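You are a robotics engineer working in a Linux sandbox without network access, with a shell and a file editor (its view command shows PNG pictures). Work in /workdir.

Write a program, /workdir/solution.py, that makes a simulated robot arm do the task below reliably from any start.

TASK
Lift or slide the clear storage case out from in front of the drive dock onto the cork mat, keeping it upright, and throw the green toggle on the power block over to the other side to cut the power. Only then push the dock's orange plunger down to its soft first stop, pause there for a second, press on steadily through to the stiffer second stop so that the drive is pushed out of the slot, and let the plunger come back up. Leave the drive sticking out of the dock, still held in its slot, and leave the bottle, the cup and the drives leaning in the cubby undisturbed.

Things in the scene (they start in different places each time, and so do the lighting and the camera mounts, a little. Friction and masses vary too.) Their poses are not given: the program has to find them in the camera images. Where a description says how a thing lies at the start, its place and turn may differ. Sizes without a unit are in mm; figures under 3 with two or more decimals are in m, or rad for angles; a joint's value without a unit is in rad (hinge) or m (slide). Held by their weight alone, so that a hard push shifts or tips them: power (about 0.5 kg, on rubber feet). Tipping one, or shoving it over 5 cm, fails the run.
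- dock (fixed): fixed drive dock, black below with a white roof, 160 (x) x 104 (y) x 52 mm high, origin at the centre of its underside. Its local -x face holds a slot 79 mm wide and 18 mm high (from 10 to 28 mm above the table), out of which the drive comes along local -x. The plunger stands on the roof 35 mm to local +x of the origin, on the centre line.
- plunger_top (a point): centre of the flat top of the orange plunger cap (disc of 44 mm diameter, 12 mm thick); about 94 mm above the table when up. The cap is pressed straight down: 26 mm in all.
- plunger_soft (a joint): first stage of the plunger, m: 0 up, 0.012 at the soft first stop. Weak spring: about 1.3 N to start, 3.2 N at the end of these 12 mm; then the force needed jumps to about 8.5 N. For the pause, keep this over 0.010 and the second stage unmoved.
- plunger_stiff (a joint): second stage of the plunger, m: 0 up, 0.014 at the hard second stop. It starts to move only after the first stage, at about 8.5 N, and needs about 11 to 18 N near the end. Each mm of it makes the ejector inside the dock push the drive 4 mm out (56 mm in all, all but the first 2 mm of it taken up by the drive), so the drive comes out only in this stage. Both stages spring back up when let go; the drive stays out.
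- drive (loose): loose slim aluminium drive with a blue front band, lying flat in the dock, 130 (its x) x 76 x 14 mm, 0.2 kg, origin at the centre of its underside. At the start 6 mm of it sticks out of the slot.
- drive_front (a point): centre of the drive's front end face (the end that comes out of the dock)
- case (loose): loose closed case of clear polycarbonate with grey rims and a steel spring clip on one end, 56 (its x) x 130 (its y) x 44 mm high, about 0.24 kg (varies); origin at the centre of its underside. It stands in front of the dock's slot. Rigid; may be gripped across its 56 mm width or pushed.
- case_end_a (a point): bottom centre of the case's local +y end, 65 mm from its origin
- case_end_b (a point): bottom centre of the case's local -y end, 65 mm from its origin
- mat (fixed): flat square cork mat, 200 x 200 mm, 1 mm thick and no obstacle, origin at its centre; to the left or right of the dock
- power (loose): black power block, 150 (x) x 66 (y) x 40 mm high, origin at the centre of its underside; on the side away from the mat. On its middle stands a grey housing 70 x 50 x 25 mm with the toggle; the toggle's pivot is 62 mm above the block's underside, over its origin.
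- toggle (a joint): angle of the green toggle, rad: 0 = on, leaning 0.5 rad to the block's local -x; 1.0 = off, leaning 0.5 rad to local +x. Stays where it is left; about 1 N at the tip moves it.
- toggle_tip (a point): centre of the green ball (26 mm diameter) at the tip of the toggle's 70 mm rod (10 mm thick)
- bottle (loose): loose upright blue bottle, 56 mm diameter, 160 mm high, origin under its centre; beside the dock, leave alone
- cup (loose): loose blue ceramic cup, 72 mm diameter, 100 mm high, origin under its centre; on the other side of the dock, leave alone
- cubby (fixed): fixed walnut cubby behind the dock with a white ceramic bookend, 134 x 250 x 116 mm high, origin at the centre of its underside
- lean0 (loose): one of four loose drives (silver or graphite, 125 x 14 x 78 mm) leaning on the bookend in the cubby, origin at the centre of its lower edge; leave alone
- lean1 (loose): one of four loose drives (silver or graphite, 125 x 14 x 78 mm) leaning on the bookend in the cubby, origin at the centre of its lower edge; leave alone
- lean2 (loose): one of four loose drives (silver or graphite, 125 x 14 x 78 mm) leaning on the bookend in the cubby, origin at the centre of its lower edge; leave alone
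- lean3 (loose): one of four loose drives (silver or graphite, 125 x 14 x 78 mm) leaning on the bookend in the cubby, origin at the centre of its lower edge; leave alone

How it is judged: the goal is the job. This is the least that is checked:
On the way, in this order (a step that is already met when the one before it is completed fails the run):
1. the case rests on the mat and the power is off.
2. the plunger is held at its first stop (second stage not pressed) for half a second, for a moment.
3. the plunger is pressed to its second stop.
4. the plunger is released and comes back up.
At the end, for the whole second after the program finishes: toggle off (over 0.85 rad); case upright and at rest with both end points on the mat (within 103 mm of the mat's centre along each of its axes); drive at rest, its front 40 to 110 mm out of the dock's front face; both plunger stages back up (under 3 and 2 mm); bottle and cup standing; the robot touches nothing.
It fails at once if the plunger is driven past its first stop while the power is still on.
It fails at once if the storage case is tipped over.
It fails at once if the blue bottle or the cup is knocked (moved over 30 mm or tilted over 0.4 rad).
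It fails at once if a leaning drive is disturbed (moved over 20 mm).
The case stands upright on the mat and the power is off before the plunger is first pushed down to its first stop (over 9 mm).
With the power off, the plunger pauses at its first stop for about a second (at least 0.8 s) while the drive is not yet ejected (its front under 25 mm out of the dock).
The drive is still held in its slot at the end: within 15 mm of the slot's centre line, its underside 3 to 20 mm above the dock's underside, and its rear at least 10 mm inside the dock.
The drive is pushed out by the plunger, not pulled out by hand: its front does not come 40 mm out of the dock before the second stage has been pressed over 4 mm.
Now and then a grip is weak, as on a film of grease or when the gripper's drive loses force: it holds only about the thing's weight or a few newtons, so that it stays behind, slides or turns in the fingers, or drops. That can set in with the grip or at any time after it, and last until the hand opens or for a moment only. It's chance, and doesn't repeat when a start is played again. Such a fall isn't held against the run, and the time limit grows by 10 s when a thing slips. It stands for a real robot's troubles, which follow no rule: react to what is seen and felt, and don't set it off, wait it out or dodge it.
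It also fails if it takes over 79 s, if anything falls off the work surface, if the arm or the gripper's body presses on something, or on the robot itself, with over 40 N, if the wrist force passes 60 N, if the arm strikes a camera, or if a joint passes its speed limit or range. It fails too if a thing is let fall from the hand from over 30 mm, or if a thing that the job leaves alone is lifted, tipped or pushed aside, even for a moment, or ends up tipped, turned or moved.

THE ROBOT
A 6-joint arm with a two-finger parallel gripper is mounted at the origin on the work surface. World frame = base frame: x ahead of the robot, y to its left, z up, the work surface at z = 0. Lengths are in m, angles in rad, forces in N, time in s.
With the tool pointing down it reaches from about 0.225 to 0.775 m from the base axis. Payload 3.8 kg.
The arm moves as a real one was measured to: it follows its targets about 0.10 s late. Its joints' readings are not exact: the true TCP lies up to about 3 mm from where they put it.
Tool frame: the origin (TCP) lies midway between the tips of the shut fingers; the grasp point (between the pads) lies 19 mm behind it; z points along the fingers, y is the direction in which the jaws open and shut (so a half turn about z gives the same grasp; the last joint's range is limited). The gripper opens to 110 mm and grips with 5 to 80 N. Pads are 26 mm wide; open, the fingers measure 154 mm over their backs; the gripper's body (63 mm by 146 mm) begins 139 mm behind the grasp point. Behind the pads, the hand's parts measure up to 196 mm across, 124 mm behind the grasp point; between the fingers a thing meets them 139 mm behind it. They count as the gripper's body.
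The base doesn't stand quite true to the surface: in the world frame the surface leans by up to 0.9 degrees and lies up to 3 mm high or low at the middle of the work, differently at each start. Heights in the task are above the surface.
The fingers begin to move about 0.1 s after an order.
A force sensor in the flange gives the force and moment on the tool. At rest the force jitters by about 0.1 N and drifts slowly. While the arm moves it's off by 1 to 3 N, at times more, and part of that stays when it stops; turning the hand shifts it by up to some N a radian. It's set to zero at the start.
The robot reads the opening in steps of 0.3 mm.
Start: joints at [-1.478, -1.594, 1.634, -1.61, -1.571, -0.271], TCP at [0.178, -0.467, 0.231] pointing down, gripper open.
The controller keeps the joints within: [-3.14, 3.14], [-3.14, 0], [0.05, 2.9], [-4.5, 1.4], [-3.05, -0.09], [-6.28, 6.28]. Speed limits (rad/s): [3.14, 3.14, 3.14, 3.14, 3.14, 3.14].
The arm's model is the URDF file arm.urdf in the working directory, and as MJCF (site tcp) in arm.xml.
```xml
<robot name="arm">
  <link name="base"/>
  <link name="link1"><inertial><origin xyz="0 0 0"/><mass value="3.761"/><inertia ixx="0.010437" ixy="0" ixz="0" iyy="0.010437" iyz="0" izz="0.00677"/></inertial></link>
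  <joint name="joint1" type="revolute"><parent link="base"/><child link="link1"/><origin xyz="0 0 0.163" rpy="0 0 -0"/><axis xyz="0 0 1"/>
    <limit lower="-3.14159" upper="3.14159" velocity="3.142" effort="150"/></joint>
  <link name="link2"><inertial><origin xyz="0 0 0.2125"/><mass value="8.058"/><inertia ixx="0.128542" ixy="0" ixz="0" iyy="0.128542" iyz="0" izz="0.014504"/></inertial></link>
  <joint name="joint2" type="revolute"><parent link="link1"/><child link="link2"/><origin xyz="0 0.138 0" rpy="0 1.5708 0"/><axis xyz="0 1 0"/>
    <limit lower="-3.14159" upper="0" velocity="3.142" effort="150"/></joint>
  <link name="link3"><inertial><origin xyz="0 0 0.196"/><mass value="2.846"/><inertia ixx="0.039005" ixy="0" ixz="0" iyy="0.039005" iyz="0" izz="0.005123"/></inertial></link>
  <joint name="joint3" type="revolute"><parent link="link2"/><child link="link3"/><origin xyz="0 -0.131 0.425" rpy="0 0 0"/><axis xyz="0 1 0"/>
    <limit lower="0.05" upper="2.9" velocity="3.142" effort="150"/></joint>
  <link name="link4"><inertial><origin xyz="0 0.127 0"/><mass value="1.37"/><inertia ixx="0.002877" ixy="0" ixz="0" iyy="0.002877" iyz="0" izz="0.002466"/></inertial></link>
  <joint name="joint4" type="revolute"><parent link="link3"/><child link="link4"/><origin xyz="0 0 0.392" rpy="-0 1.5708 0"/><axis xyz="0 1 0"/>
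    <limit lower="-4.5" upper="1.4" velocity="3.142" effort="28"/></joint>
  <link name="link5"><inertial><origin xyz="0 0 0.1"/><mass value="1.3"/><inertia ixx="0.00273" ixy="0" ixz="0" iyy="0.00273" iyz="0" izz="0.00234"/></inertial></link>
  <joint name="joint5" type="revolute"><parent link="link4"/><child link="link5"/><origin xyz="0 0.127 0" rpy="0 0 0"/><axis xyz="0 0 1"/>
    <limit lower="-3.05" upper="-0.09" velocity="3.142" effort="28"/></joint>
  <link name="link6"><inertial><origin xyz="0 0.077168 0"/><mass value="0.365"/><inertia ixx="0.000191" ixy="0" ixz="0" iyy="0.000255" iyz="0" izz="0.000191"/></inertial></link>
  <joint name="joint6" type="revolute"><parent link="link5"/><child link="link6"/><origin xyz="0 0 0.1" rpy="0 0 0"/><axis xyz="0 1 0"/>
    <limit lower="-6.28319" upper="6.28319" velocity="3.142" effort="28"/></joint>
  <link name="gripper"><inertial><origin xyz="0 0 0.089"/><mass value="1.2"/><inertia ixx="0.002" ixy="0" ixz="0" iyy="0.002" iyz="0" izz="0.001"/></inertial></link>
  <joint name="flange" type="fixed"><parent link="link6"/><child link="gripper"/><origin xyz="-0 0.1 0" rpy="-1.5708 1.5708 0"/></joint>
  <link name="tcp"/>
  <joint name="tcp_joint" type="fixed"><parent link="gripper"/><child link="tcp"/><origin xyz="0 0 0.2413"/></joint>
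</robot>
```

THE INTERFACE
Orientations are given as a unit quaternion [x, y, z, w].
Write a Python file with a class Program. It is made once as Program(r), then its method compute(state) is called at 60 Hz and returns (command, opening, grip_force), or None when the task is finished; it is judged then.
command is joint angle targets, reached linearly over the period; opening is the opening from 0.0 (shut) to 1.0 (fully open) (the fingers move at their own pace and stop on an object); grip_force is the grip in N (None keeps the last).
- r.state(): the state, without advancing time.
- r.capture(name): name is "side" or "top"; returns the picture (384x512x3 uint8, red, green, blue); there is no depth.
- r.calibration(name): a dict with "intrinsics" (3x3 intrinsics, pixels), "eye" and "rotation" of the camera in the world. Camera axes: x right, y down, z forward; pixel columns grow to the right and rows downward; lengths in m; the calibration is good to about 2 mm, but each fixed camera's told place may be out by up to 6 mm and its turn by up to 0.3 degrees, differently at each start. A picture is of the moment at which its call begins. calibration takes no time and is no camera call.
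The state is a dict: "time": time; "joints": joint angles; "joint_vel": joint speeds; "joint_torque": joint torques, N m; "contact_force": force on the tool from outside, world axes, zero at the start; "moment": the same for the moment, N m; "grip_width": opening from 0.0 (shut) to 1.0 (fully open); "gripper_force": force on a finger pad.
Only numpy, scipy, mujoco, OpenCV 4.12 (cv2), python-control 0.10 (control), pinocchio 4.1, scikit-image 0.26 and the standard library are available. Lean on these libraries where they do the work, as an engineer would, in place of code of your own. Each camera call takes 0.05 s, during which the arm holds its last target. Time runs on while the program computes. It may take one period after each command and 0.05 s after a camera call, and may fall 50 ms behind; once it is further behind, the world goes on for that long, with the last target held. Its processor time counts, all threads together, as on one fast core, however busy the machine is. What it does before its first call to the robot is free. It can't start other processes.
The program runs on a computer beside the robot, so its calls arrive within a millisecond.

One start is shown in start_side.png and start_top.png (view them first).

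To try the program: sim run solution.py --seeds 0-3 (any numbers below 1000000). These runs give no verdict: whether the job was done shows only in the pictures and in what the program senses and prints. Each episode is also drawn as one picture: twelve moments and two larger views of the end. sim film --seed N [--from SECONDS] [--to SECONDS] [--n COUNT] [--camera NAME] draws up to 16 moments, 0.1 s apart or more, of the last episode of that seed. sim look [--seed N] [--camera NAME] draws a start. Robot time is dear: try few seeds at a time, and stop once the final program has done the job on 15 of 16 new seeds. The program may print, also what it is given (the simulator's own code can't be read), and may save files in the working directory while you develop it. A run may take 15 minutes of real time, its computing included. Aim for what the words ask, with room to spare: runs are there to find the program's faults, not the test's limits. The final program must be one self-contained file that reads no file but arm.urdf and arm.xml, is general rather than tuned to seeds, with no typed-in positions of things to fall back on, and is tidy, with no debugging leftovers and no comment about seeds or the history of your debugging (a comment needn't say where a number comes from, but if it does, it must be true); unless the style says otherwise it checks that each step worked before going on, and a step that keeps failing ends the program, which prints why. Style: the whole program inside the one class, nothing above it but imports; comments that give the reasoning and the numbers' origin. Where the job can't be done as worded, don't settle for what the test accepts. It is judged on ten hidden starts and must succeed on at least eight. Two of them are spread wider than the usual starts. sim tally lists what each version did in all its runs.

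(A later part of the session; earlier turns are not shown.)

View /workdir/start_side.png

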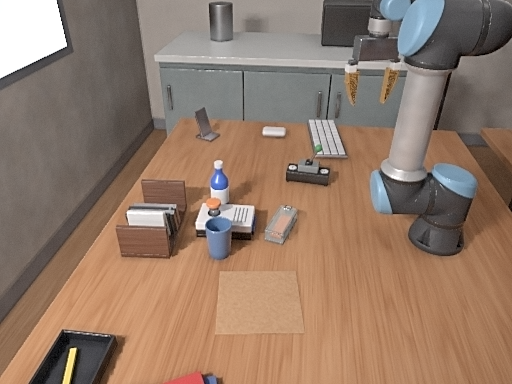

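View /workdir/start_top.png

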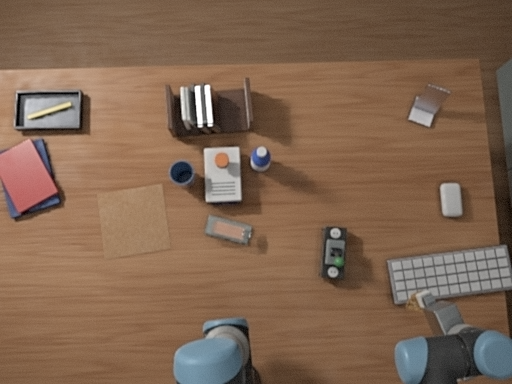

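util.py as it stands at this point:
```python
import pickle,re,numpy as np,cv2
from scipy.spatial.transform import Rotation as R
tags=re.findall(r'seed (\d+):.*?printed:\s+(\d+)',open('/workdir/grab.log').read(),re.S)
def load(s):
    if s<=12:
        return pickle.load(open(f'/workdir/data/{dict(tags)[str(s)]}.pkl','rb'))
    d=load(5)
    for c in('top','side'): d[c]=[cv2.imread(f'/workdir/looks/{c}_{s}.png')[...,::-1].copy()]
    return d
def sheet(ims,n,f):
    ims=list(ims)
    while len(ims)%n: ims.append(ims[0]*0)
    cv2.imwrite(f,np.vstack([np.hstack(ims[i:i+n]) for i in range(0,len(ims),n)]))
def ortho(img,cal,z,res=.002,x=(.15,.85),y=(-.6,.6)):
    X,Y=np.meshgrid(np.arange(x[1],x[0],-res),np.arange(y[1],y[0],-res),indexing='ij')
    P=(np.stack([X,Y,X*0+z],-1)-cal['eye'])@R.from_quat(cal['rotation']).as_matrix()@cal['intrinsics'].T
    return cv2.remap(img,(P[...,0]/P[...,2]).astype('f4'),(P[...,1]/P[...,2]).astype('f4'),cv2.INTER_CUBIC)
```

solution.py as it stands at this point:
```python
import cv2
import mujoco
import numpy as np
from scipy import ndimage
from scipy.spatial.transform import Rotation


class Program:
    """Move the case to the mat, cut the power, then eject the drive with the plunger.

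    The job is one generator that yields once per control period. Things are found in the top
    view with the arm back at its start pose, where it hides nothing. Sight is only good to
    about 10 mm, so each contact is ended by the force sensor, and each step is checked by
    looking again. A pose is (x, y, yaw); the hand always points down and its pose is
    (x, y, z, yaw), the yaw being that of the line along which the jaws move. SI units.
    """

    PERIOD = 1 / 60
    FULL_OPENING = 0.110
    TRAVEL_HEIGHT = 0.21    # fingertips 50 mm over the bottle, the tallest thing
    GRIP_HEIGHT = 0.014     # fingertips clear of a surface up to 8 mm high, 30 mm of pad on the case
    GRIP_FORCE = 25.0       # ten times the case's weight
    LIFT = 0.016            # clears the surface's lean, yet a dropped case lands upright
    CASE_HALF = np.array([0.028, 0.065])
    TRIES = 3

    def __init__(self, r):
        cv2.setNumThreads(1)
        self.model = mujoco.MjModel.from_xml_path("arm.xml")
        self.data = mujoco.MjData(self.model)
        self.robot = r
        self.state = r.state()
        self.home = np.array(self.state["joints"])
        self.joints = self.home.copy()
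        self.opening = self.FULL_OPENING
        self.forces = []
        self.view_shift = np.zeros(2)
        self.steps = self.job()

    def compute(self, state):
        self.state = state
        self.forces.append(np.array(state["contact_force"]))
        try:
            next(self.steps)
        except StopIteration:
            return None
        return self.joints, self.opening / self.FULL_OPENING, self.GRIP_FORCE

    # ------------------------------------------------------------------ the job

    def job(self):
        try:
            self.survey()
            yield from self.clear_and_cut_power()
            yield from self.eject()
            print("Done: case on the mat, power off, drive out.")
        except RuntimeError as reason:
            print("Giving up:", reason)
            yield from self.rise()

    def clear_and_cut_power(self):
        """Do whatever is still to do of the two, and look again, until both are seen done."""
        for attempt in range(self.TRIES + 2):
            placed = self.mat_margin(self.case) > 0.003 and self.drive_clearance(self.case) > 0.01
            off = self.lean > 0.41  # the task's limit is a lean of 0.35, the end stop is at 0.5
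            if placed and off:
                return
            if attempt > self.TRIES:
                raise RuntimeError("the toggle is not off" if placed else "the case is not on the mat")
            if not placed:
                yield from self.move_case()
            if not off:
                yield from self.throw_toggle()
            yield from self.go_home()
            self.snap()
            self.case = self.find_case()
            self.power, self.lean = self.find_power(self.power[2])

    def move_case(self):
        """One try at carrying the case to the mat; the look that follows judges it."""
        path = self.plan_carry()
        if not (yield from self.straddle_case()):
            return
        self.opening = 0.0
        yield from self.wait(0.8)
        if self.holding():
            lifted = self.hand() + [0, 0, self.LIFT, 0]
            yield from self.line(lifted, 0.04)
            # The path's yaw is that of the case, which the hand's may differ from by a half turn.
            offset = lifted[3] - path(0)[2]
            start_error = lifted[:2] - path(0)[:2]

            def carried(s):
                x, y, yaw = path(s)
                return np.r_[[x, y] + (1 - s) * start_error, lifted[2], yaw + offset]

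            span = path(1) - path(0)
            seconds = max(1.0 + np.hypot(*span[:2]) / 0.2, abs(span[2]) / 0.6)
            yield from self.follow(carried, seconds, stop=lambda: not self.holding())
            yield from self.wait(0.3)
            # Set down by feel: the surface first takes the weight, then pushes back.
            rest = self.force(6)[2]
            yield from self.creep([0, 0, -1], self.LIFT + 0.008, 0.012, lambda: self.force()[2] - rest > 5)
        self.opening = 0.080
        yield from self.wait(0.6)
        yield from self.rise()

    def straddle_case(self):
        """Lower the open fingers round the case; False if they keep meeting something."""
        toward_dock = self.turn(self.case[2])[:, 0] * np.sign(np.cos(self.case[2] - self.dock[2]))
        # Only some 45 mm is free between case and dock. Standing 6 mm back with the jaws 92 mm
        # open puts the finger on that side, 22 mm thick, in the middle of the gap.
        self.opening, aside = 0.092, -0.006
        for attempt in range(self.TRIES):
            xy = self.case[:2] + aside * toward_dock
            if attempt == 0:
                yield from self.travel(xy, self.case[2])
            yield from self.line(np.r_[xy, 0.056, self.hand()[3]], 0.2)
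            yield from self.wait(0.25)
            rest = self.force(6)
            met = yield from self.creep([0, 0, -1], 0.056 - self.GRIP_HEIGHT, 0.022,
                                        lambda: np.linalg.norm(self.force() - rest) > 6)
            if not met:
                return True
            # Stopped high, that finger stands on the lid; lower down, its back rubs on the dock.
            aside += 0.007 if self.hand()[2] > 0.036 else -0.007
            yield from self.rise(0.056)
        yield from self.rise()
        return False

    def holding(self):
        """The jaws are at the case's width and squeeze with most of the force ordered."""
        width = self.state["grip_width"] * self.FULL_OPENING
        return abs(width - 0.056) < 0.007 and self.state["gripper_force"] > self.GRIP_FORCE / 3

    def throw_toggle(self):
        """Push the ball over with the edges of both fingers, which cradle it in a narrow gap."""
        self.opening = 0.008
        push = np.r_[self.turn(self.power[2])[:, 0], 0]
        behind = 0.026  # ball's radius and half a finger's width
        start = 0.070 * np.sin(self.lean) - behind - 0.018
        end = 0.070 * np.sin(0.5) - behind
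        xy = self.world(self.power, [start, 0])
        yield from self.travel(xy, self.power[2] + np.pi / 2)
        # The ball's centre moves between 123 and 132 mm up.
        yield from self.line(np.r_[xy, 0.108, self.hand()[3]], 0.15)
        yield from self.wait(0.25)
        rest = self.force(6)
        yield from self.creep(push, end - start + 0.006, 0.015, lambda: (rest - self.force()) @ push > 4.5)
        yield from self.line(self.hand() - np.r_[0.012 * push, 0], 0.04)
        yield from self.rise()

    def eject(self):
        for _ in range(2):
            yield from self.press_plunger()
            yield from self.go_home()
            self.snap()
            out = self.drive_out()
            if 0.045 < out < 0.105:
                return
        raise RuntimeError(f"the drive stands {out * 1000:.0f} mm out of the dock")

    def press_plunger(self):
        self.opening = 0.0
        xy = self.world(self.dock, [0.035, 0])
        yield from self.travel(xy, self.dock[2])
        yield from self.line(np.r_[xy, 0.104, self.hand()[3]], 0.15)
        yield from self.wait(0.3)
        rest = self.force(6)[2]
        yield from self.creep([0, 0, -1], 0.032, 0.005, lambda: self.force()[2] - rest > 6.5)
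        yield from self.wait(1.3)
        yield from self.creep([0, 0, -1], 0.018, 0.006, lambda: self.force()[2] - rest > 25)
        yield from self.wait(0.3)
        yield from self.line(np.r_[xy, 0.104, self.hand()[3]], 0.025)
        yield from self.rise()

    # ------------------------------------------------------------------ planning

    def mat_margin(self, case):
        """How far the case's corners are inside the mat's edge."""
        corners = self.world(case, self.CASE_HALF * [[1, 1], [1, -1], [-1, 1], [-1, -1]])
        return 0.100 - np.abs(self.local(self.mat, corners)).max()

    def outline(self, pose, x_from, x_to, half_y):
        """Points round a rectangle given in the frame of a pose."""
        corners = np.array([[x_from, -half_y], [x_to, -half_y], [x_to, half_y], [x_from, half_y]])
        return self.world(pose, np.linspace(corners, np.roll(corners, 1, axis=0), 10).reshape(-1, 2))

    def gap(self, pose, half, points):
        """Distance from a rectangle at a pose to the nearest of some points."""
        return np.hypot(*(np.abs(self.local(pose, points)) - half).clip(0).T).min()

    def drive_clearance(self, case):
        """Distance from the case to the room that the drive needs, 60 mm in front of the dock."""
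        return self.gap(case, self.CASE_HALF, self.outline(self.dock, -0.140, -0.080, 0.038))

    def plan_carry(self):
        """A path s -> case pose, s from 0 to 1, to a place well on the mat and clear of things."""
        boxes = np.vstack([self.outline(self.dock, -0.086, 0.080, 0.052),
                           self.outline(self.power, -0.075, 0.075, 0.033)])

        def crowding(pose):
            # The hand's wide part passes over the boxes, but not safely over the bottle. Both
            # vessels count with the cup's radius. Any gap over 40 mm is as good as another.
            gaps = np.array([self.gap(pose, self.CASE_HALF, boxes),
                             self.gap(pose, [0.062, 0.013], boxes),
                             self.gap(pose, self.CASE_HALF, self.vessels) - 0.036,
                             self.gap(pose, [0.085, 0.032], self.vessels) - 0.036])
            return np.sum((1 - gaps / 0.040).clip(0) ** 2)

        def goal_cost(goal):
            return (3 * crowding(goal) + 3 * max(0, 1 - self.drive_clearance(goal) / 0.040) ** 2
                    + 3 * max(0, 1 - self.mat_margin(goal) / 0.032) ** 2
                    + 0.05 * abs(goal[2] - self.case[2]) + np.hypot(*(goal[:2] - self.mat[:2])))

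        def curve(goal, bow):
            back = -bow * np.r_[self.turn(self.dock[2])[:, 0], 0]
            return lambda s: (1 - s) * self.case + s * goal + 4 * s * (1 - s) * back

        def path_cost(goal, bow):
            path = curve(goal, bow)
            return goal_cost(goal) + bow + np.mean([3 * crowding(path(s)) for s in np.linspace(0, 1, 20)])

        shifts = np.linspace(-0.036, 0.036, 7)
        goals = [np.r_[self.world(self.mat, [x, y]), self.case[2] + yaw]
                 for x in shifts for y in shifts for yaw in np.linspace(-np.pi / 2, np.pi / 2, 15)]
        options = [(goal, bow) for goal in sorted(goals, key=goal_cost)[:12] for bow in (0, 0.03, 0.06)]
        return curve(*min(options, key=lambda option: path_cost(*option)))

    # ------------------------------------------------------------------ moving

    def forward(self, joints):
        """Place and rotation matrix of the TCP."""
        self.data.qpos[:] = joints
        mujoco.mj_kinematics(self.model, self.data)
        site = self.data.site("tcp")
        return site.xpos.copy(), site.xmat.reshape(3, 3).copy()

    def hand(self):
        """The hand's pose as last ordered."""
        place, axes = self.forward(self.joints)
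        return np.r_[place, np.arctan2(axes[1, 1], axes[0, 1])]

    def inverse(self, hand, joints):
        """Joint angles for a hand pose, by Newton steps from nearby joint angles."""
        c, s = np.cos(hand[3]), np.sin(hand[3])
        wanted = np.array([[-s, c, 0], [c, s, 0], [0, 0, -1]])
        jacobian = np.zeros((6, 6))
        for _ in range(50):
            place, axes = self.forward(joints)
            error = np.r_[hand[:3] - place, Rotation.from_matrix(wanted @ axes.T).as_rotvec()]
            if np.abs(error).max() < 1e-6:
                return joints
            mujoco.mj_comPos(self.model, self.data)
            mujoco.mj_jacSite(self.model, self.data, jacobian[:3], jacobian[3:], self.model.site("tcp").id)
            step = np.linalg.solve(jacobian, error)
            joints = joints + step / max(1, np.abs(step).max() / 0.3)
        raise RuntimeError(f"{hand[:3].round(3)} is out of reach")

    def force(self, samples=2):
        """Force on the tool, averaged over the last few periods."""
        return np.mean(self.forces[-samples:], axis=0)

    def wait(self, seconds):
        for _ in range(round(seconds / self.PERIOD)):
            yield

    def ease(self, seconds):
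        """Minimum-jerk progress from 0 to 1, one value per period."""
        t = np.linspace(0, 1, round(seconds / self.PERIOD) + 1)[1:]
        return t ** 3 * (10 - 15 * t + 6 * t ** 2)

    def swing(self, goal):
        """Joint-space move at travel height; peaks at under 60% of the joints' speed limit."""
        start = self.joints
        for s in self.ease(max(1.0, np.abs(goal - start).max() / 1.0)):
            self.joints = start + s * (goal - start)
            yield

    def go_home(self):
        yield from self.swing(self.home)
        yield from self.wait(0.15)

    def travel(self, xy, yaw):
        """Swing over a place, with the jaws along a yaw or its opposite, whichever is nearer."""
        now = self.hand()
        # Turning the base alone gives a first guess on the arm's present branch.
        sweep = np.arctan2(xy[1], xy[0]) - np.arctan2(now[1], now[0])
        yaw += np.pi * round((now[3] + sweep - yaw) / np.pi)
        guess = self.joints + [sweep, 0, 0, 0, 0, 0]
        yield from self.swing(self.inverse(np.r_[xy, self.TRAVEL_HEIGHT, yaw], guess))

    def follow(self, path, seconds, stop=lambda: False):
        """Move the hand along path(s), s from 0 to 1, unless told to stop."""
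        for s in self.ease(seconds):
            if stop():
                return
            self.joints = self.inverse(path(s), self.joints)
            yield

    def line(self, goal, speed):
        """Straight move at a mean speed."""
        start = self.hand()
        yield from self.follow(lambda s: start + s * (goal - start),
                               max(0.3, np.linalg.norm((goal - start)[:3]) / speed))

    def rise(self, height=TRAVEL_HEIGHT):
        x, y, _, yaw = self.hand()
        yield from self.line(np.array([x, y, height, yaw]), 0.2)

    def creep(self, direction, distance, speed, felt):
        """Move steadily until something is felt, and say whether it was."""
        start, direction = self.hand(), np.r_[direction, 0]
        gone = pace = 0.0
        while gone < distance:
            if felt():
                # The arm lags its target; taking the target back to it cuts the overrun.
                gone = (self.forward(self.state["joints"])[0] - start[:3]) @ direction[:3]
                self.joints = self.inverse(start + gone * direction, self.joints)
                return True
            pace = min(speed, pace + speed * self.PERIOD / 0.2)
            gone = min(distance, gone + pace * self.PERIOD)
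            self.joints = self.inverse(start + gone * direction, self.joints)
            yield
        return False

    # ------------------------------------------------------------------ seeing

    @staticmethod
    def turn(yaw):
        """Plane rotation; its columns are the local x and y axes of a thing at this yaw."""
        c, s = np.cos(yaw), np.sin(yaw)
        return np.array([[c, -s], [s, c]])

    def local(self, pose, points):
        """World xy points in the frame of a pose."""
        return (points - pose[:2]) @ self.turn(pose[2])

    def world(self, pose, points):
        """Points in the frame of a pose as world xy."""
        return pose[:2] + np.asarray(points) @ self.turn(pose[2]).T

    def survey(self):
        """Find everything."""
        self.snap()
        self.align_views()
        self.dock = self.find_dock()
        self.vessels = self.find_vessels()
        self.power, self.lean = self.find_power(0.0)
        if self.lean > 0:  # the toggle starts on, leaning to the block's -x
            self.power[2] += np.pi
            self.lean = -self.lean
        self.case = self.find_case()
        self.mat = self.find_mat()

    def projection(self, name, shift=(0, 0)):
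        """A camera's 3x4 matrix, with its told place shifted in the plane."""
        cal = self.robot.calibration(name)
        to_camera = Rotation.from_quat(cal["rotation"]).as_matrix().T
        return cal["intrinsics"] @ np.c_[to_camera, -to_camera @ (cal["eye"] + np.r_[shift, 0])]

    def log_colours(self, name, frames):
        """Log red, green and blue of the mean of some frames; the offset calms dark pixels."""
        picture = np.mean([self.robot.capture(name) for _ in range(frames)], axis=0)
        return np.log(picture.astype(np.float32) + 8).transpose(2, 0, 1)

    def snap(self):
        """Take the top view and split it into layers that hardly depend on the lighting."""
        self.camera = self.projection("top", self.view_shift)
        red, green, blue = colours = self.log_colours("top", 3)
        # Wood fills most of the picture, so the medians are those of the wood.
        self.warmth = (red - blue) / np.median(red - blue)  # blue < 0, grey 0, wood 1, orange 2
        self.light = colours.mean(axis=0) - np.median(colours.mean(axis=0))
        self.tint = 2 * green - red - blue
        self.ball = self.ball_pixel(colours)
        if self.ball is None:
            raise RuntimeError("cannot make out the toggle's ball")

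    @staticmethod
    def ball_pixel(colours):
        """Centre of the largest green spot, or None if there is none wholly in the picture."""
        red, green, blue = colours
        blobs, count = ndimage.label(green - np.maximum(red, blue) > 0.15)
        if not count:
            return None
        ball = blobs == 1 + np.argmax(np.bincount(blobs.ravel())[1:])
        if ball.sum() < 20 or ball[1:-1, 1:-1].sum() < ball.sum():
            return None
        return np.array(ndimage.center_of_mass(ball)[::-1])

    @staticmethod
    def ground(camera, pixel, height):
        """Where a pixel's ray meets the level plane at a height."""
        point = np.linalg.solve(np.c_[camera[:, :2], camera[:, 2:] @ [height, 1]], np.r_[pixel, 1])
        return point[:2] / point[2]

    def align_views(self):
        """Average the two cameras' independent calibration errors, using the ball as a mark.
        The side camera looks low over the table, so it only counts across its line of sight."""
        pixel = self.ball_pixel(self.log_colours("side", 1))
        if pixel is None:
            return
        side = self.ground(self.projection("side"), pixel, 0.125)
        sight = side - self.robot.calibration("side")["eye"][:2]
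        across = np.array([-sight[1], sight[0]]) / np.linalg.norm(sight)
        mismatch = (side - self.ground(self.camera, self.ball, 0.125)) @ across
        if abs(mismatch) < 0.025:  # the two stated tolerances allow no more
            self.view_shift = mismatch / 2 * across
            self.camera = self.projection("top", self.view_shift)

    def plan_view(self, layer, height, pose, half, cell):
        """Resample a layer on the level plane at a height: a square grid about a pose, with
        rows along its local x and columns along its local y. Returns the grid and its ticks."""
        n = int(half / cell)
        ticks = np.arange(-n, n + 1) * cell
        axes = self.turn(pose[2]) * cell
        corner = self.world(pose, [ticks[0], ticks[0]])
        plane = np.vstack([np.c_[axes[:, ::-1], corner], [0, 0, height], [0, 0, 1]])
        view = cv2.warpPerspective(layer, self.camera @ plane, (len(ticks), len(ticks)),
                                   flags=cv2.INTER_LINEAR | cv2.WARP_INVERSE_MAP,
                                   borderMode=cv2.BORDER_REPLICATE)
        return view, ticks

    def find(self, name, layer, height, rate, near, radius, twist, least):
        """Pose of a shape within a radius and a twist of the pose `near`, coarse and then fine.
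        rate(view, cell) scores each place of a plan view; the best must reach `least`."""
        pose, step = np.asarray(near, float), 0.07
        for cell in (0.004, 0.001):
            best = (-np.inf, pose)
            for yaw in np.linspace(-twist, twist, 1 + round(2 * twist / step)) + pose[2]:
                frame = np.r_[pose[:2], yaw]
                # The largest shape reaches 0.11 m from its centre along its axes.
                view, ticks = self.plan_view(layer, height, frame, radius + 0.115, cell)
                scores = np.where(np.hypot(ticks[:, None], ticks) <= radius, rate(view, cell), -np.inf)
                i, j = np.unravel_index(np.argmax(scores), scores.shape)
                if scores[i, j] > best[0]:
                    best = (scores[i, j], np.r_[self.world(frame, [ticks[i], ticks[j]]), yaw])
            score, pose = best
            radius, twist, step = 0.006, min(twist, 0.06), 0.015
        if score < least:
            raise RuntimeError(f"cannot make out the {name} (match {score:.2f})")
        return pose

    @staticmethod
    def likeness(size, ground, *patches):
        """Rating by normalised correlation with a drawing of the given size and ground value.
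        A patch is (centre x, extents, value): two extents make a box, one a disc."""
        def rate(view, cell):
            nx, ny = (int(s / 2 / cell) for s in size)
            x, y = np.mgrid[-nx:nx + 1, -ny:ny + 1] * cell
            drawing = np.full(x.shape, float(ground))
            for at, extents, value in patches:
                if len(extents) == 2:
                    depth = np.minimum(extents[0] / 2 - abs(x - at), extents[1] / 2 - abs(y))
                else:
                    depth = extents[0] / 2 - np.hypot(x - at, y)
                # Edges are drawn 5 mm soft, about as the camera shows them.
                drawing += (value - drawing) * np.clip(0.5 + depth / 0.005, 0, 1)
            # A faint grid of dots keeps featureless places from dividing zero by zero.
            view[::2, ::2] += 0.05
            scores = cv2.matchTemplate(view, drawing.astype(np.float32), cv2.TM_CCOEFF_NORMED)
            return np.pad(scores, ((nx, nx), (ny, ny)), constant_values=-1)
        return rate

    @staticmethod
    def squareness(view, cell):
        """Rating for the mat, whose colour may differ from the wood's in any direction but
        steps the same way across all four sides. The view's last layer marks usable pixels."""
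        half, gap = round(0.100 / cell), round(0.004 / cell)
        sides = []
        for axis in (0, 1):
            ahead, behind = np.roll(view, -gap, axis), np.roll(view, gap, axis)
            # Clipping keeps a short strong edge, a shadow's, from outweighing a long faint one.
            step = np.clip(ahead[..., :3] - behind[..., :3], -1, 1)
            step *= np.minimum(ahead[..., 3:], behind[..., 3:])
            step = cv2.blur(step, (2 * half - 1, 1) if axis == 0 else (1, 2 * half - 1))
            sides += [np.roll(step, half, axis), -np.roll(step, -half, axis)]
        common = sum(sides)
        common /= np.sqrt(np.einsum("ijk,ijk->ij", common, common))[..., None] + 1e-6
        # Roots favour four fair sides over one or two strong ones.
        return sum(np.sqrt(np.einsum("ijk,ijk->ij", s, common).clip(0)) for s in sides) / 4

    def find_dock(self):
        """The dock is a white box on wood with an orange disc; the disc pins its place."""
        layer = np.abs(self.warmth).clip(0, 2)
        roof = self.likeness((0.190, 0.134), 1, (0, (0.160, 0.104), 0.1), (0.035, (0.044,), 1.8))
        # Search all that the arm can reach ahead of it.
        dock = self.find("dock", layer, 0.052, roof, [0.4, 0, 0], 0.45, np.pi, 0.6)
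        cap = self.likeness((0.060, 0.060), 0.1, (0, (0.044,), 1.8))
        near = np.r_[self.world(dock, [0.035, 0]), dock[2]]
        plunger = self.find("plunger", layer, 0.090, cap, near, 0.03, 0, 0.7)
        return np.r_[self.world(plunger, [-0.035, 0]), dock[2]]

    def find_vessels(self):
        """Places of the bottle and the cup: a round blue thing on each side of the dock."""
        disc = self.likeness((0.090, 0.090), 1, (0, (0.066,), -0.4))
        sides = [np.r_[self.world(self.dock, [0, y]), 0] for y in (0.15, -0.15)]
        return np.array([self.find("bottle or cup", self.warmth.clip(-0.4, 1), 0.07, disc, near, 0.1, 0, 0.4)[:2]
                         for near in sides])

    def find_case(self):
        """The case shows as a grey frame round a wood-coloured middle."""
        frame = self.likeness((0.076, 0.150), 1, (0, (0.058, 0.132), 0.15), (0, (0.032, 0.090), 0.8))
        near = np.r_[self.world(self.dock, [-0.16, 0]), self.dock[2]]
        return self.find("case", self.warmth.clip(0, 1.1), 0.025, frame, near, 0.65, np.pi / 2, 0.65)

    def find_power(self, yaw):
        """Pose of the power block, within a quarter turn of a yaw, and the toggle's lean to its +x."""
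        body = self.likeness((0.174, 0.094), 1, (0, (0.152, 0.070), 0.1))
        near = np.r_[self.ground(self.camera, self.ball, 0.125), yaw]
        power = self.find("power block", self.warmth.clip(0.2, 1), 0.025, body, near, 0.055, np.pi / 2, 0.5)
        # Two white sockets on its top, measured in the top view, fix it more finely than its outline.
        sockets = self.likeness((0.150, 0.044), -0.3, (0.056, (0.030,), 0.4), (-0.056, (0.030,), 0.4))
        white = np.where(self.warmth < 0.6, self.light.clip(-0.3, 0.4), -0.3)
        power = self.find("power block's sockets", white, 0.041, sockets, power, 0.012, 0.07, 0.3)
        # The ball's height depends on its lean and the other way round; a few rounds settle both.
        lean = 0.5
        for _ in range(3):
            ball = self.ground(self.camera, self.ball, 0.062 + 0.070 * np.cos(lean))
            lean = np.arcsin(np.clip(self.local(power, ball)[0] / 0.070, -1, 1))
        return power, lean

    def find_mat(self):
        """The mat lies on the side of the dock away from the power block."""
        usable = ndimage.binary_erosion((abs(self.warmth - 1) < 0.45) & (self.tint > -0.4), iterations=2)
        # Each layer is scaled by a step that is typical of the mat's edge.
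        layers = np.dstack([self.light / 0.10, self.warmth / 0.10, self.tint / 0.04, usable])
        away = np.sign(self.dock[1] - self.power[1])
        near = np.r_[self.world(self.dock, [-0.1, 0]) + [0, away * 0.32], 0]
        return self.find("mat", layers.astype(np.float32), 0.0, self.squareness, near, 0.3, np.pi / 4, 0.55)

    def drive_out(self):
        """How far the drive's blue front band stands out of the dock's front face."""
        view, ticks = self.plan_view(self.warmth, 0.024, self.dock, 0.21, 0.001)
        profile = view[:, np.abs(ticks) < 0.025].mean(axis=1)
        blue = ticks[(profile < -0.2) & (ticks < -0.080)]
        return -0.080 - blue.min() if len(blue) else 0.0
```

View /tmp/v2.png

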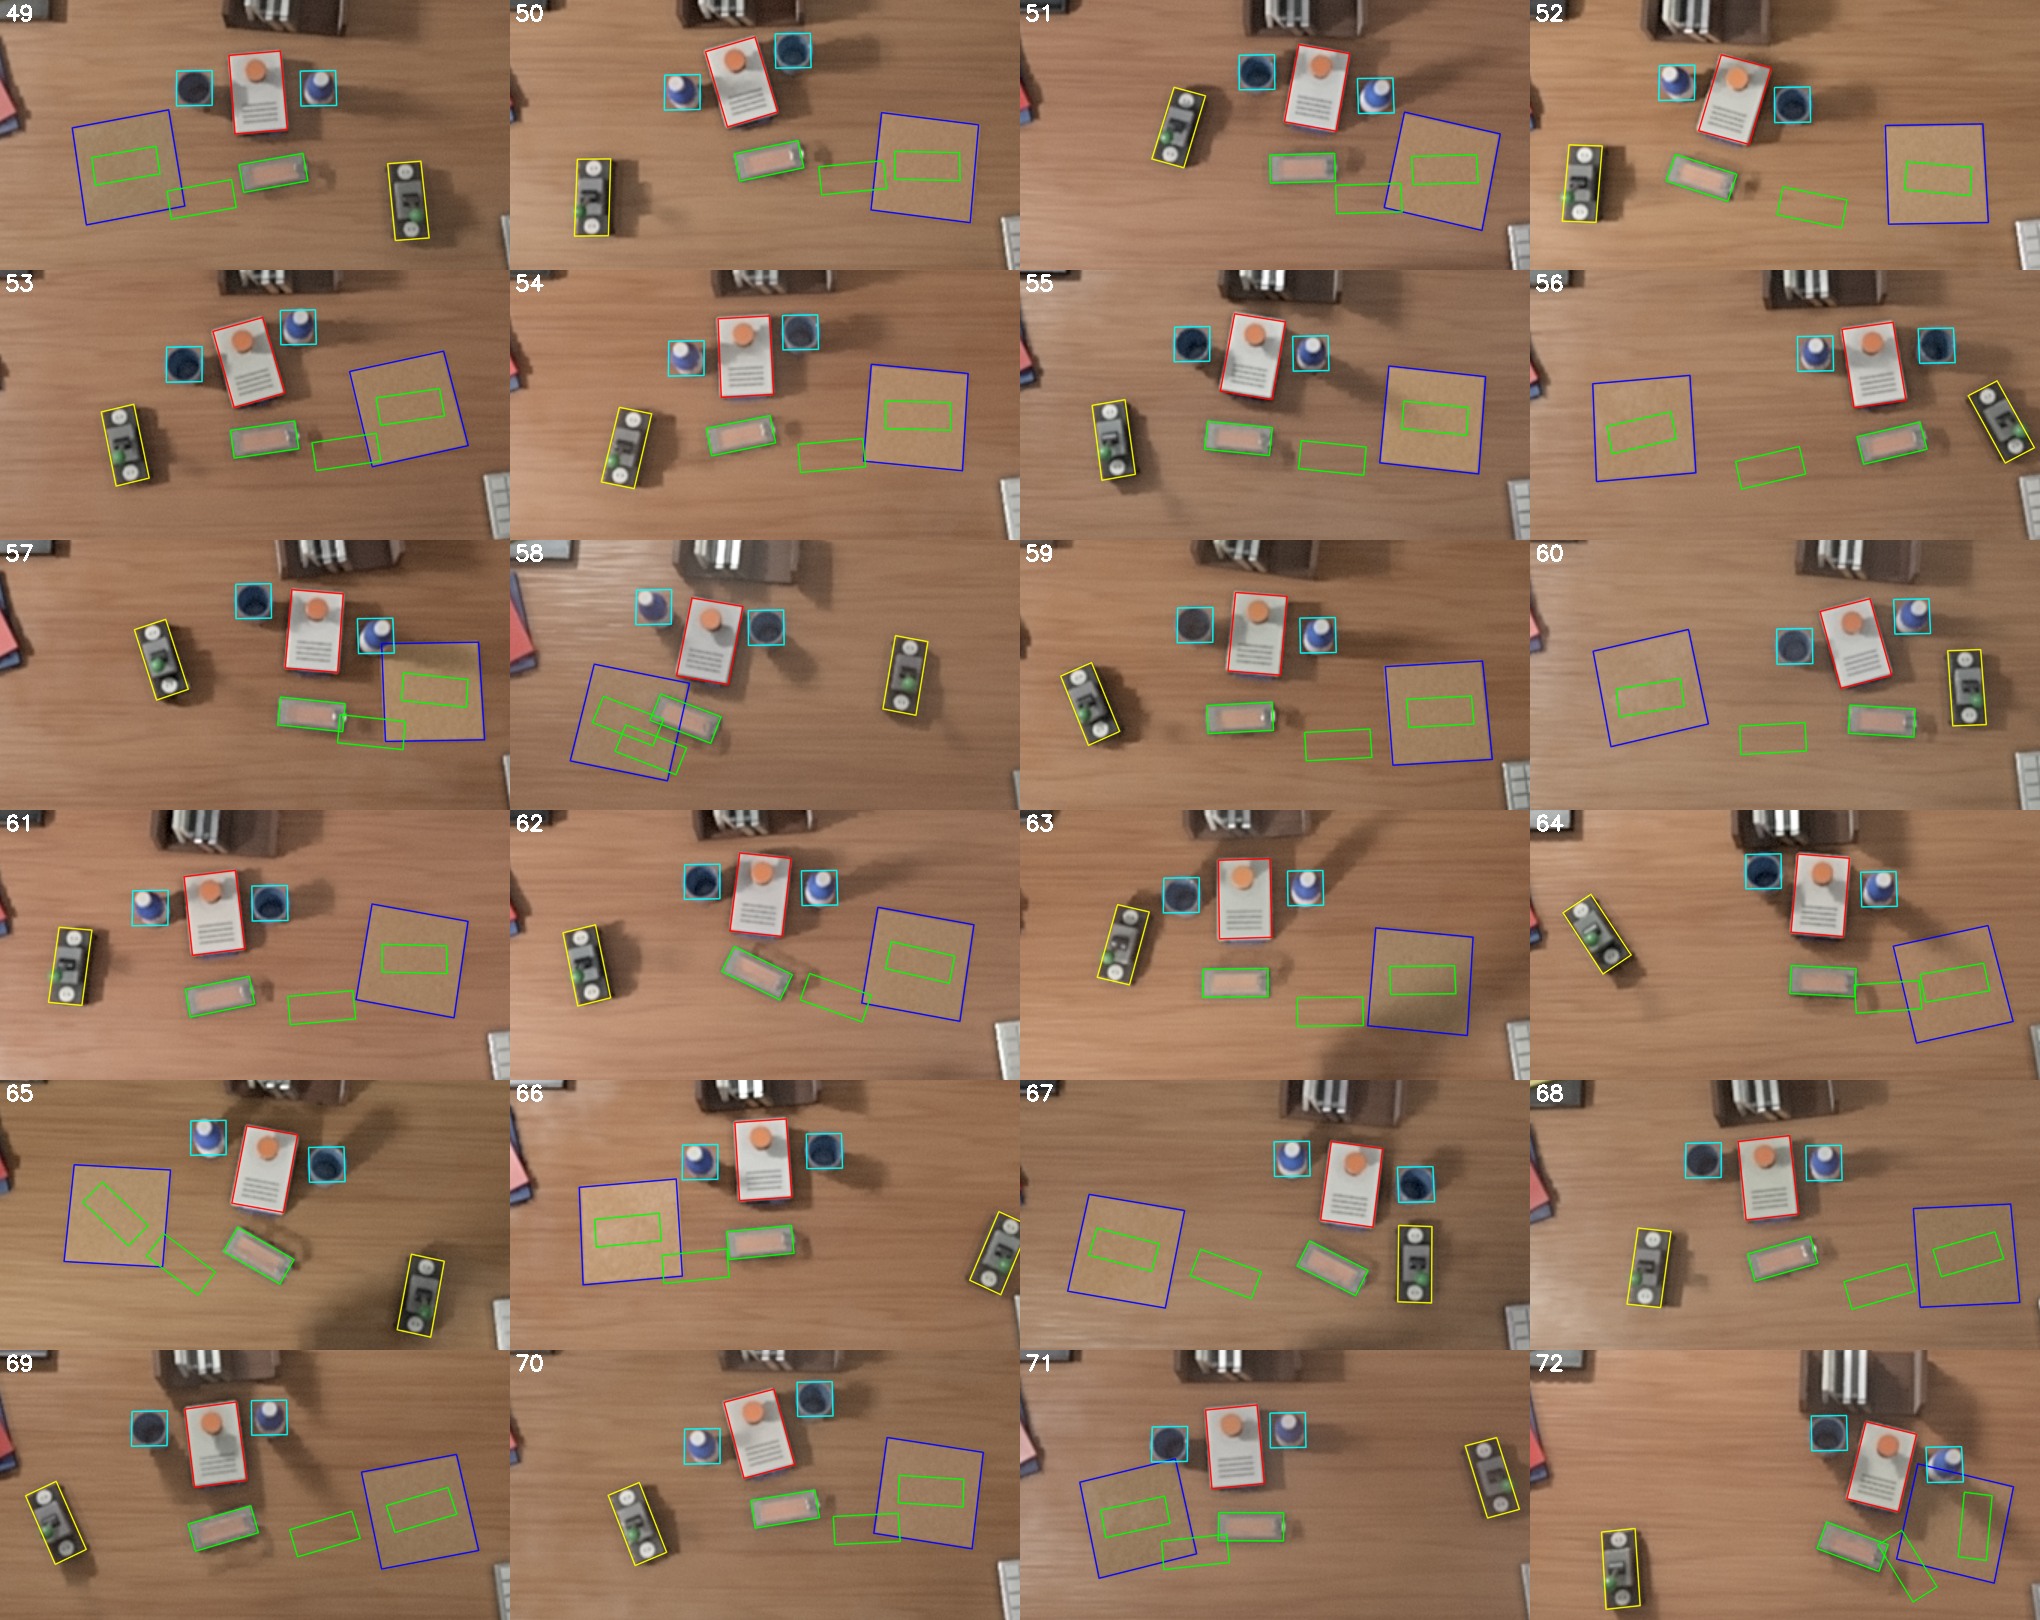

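```bash
cd /workdir; sh mkdev.sh; sim run dev.py --seeds 1-2; cat > plot.py <<'E'
import pickle,sys,numpy as np,matplotlib; matplotlib.use('Agg'); import matplotlib.pyplot as plt
tags=sys.argv[1:]
fig,ax=plt.subplots(len(tags),4,figsize=(22,4*len(tags)),squeeze=False)
for a,tag in zip(ax,tags):
    d=pickle.load(open(f'runs/{tag}.pkl','rb')); L=d['log']
    A=lambda k,sel:np.array([l[k] for l in L if l['ph'].startswith(sel)])
    s='move_case'; t=A('t',s); a[0].plot(t,A('f',s)); a[0].plot(t,A('g',s)/5,'k'); a[0].plot(t,A('p',s)[:,2].clip(0,.1)*100,'m');a[0].plot(t,A('w',s)/10,'c'); a[0].set_title(tag)
    s='throw_toggle/creep'; u=np.array([np.cos(d['power'][2]),np.sin(d['power'][2])])
    x=(A('p',s)[:,:2]-d['power'][:2])@u*1e3+26; f=A('f',s); f=f-f[0]; a[1].plot(x,-f[:,:2]@u,'.-'); a[1].plot(x,f[:,2]); a[1].plot(x,f[:,:2]@[-u[1],u[0]])
    s='press_plunger'
    if len(A('t',s)):
        p=A('p',s); k=p[:,2]<.107; f=A('f',s)[k]; a[2].plot(p[k,2]*1e3,f[:,2],'.-',ms=3); a[3].plot(A('t',s)[k],f); a[3].plot(A('t',s)[k],p[k,2]*1e3-70,'m'); a[3].plot(A('t',s)[k],A('c',s)[k,2]*1e3-70,'k',lw=.5)
    for b in a: b.grid()
plt.tight_layout(); plt.savefig('/tmp/p.png',dpi=90)
E
python3 plot.py $(ls runs | sed 's/.pkl//')
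```

View /tmp/p.png

```text
seed 1: ran (41.74 s, 1.12 s of it while the program computed)
  peaks (forces smoothed over 0.04 s; joint_speed as a share of its limit): {'wrist_N': 26.76, 'joint_speed': 0.59}
  printed:
    tag 31454098
     power [ 0.4974 -0.215   0.0897] lean -0.354
     case [0.4333 0.034  0.2842] [0. 0.]
     goal [0.4341 0.3191 0.2842] mat [0.446 0.322 0.229]
    0.0 move_case
    12.4 throw_toggle
    20.9 go_home
     case [0.4315 0.3181 0.2992] margin 0.033
     power [ 0.4976 -0.2156  0.0946] lean 0.530
    23.7 press_plunger
    38.5 go_home
     drive out 0.059
    Done: case on the mat, power off, drive out.
    40.2 
seed 2: ran (41.42 s, 1.13 s of it while the program computed)
  peaks (forces smoothed over 0.04 s; joint_speed as a share of its limit): {'wrist_N': 26.05, 'joint_speed': 0.59}
  printed:
    tag 30329900
     power [ 0.5475  0.3561 -0.4786] lean -0.512
     case [ 0.4484  0.0281 -0.4988] [0.001  0.0002]
     goal [ 0.4808 -0.3066 -0.2744] mat [ 0.505 -0.309 -0.101]
    0.0 move_case
    12.9 throw_toggle
    21.7 go_home
     case [ 0.4873 -0.3104 -0.2743] margin 0.028
     power [ 0.5484  0.3554 -0.4737] lean 0.513
    23.9 press_plunger
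    38.4 go_home
     drive out 0.057
    Done: case on the mat, power off, drive out.
    39.9 
seed 1 drawn, picture: /workdir/pics/film_14_1.png
seed 2 drawn, picture: /workdir/pics/film_14_2.png
2 run
```

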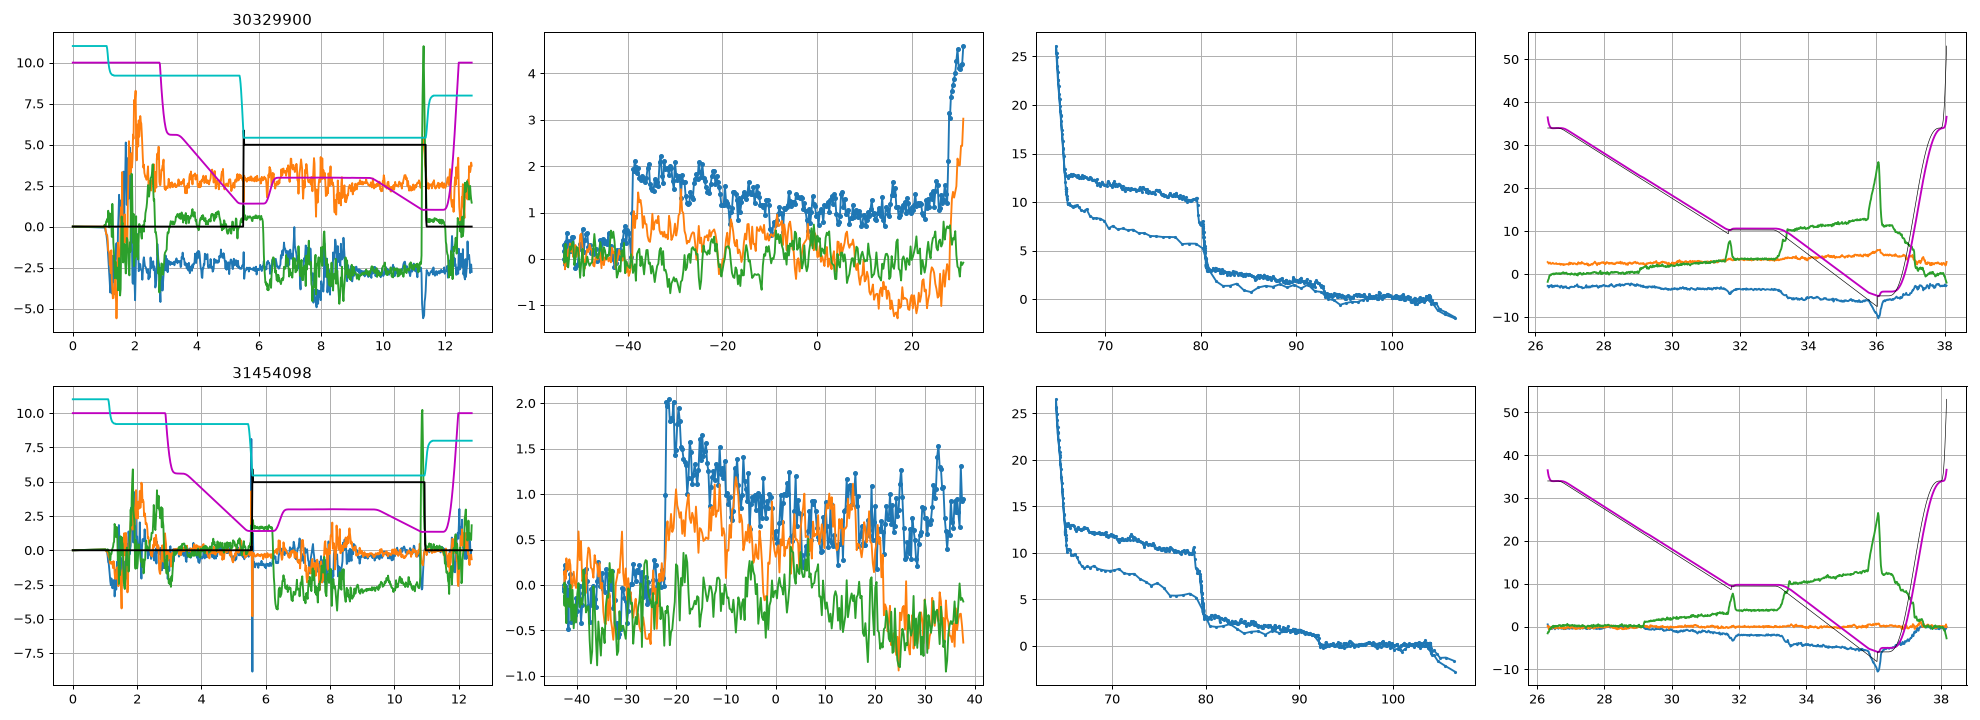

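View /workdir/pics/film_14_1.png

```bash
cd /workdir; sim film --seed 2 --from 15 --to 21.5 --n 12 --camera side; python3 -c "
from util import *
ims=[]
for tag in ['31454098','30329900']:
  d=pickle.load(open(f'runs/{tag}.pkl','rb')); b=d['power']; k=d['dock']
  for n,c,cal in d['pics']:
    if n=='top':
      t=np.ascontiguousarray((np.exp(c)-8).transpose(1,2,0))
      ims.append(np.hstack([ortho(t,cal,.04,.0006,(b[0]-.11,b[0]+.11),(b[1]-.08,b[1]+.08))[:360,:260,::-1],ortho(t,cal,.024,.001,(k[0]-.24,k[0]+.13),(k[1]-.15,k[1]+.15))[:360,:290,::-1]]))
sheet(ims,3,'/tmp/a.png')"
```

View /tmp/a.png

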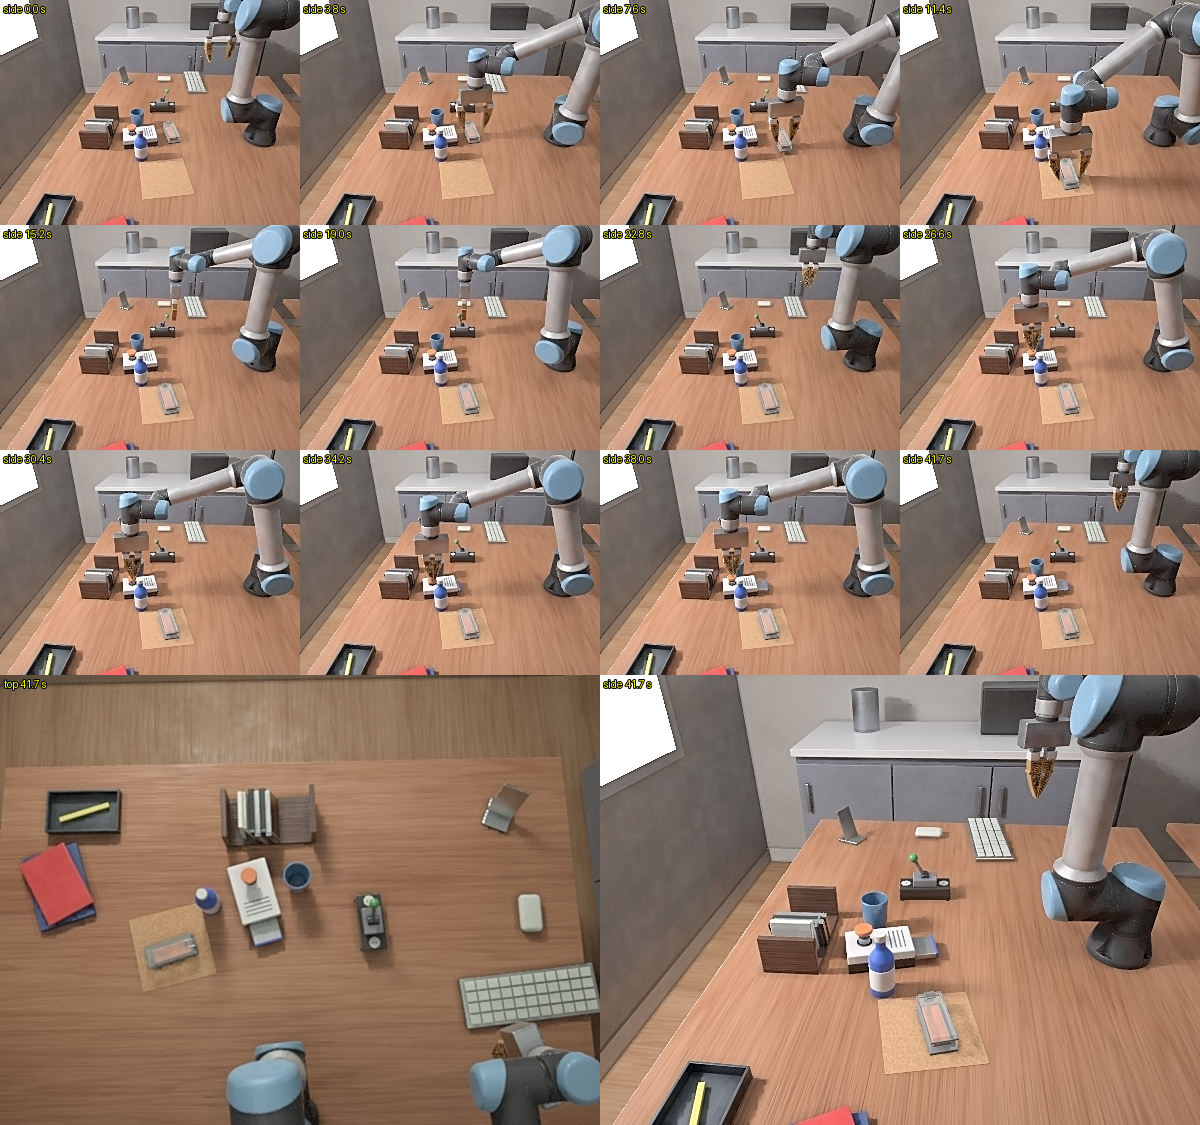

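```text
picture: /workdir/pics/part_0_2.png
[ WARN:0@0.313] global loadsave.cpp:1063 imwrite_ Unsupported depth image for selected encoder is fallbacked to CV_8U.
```

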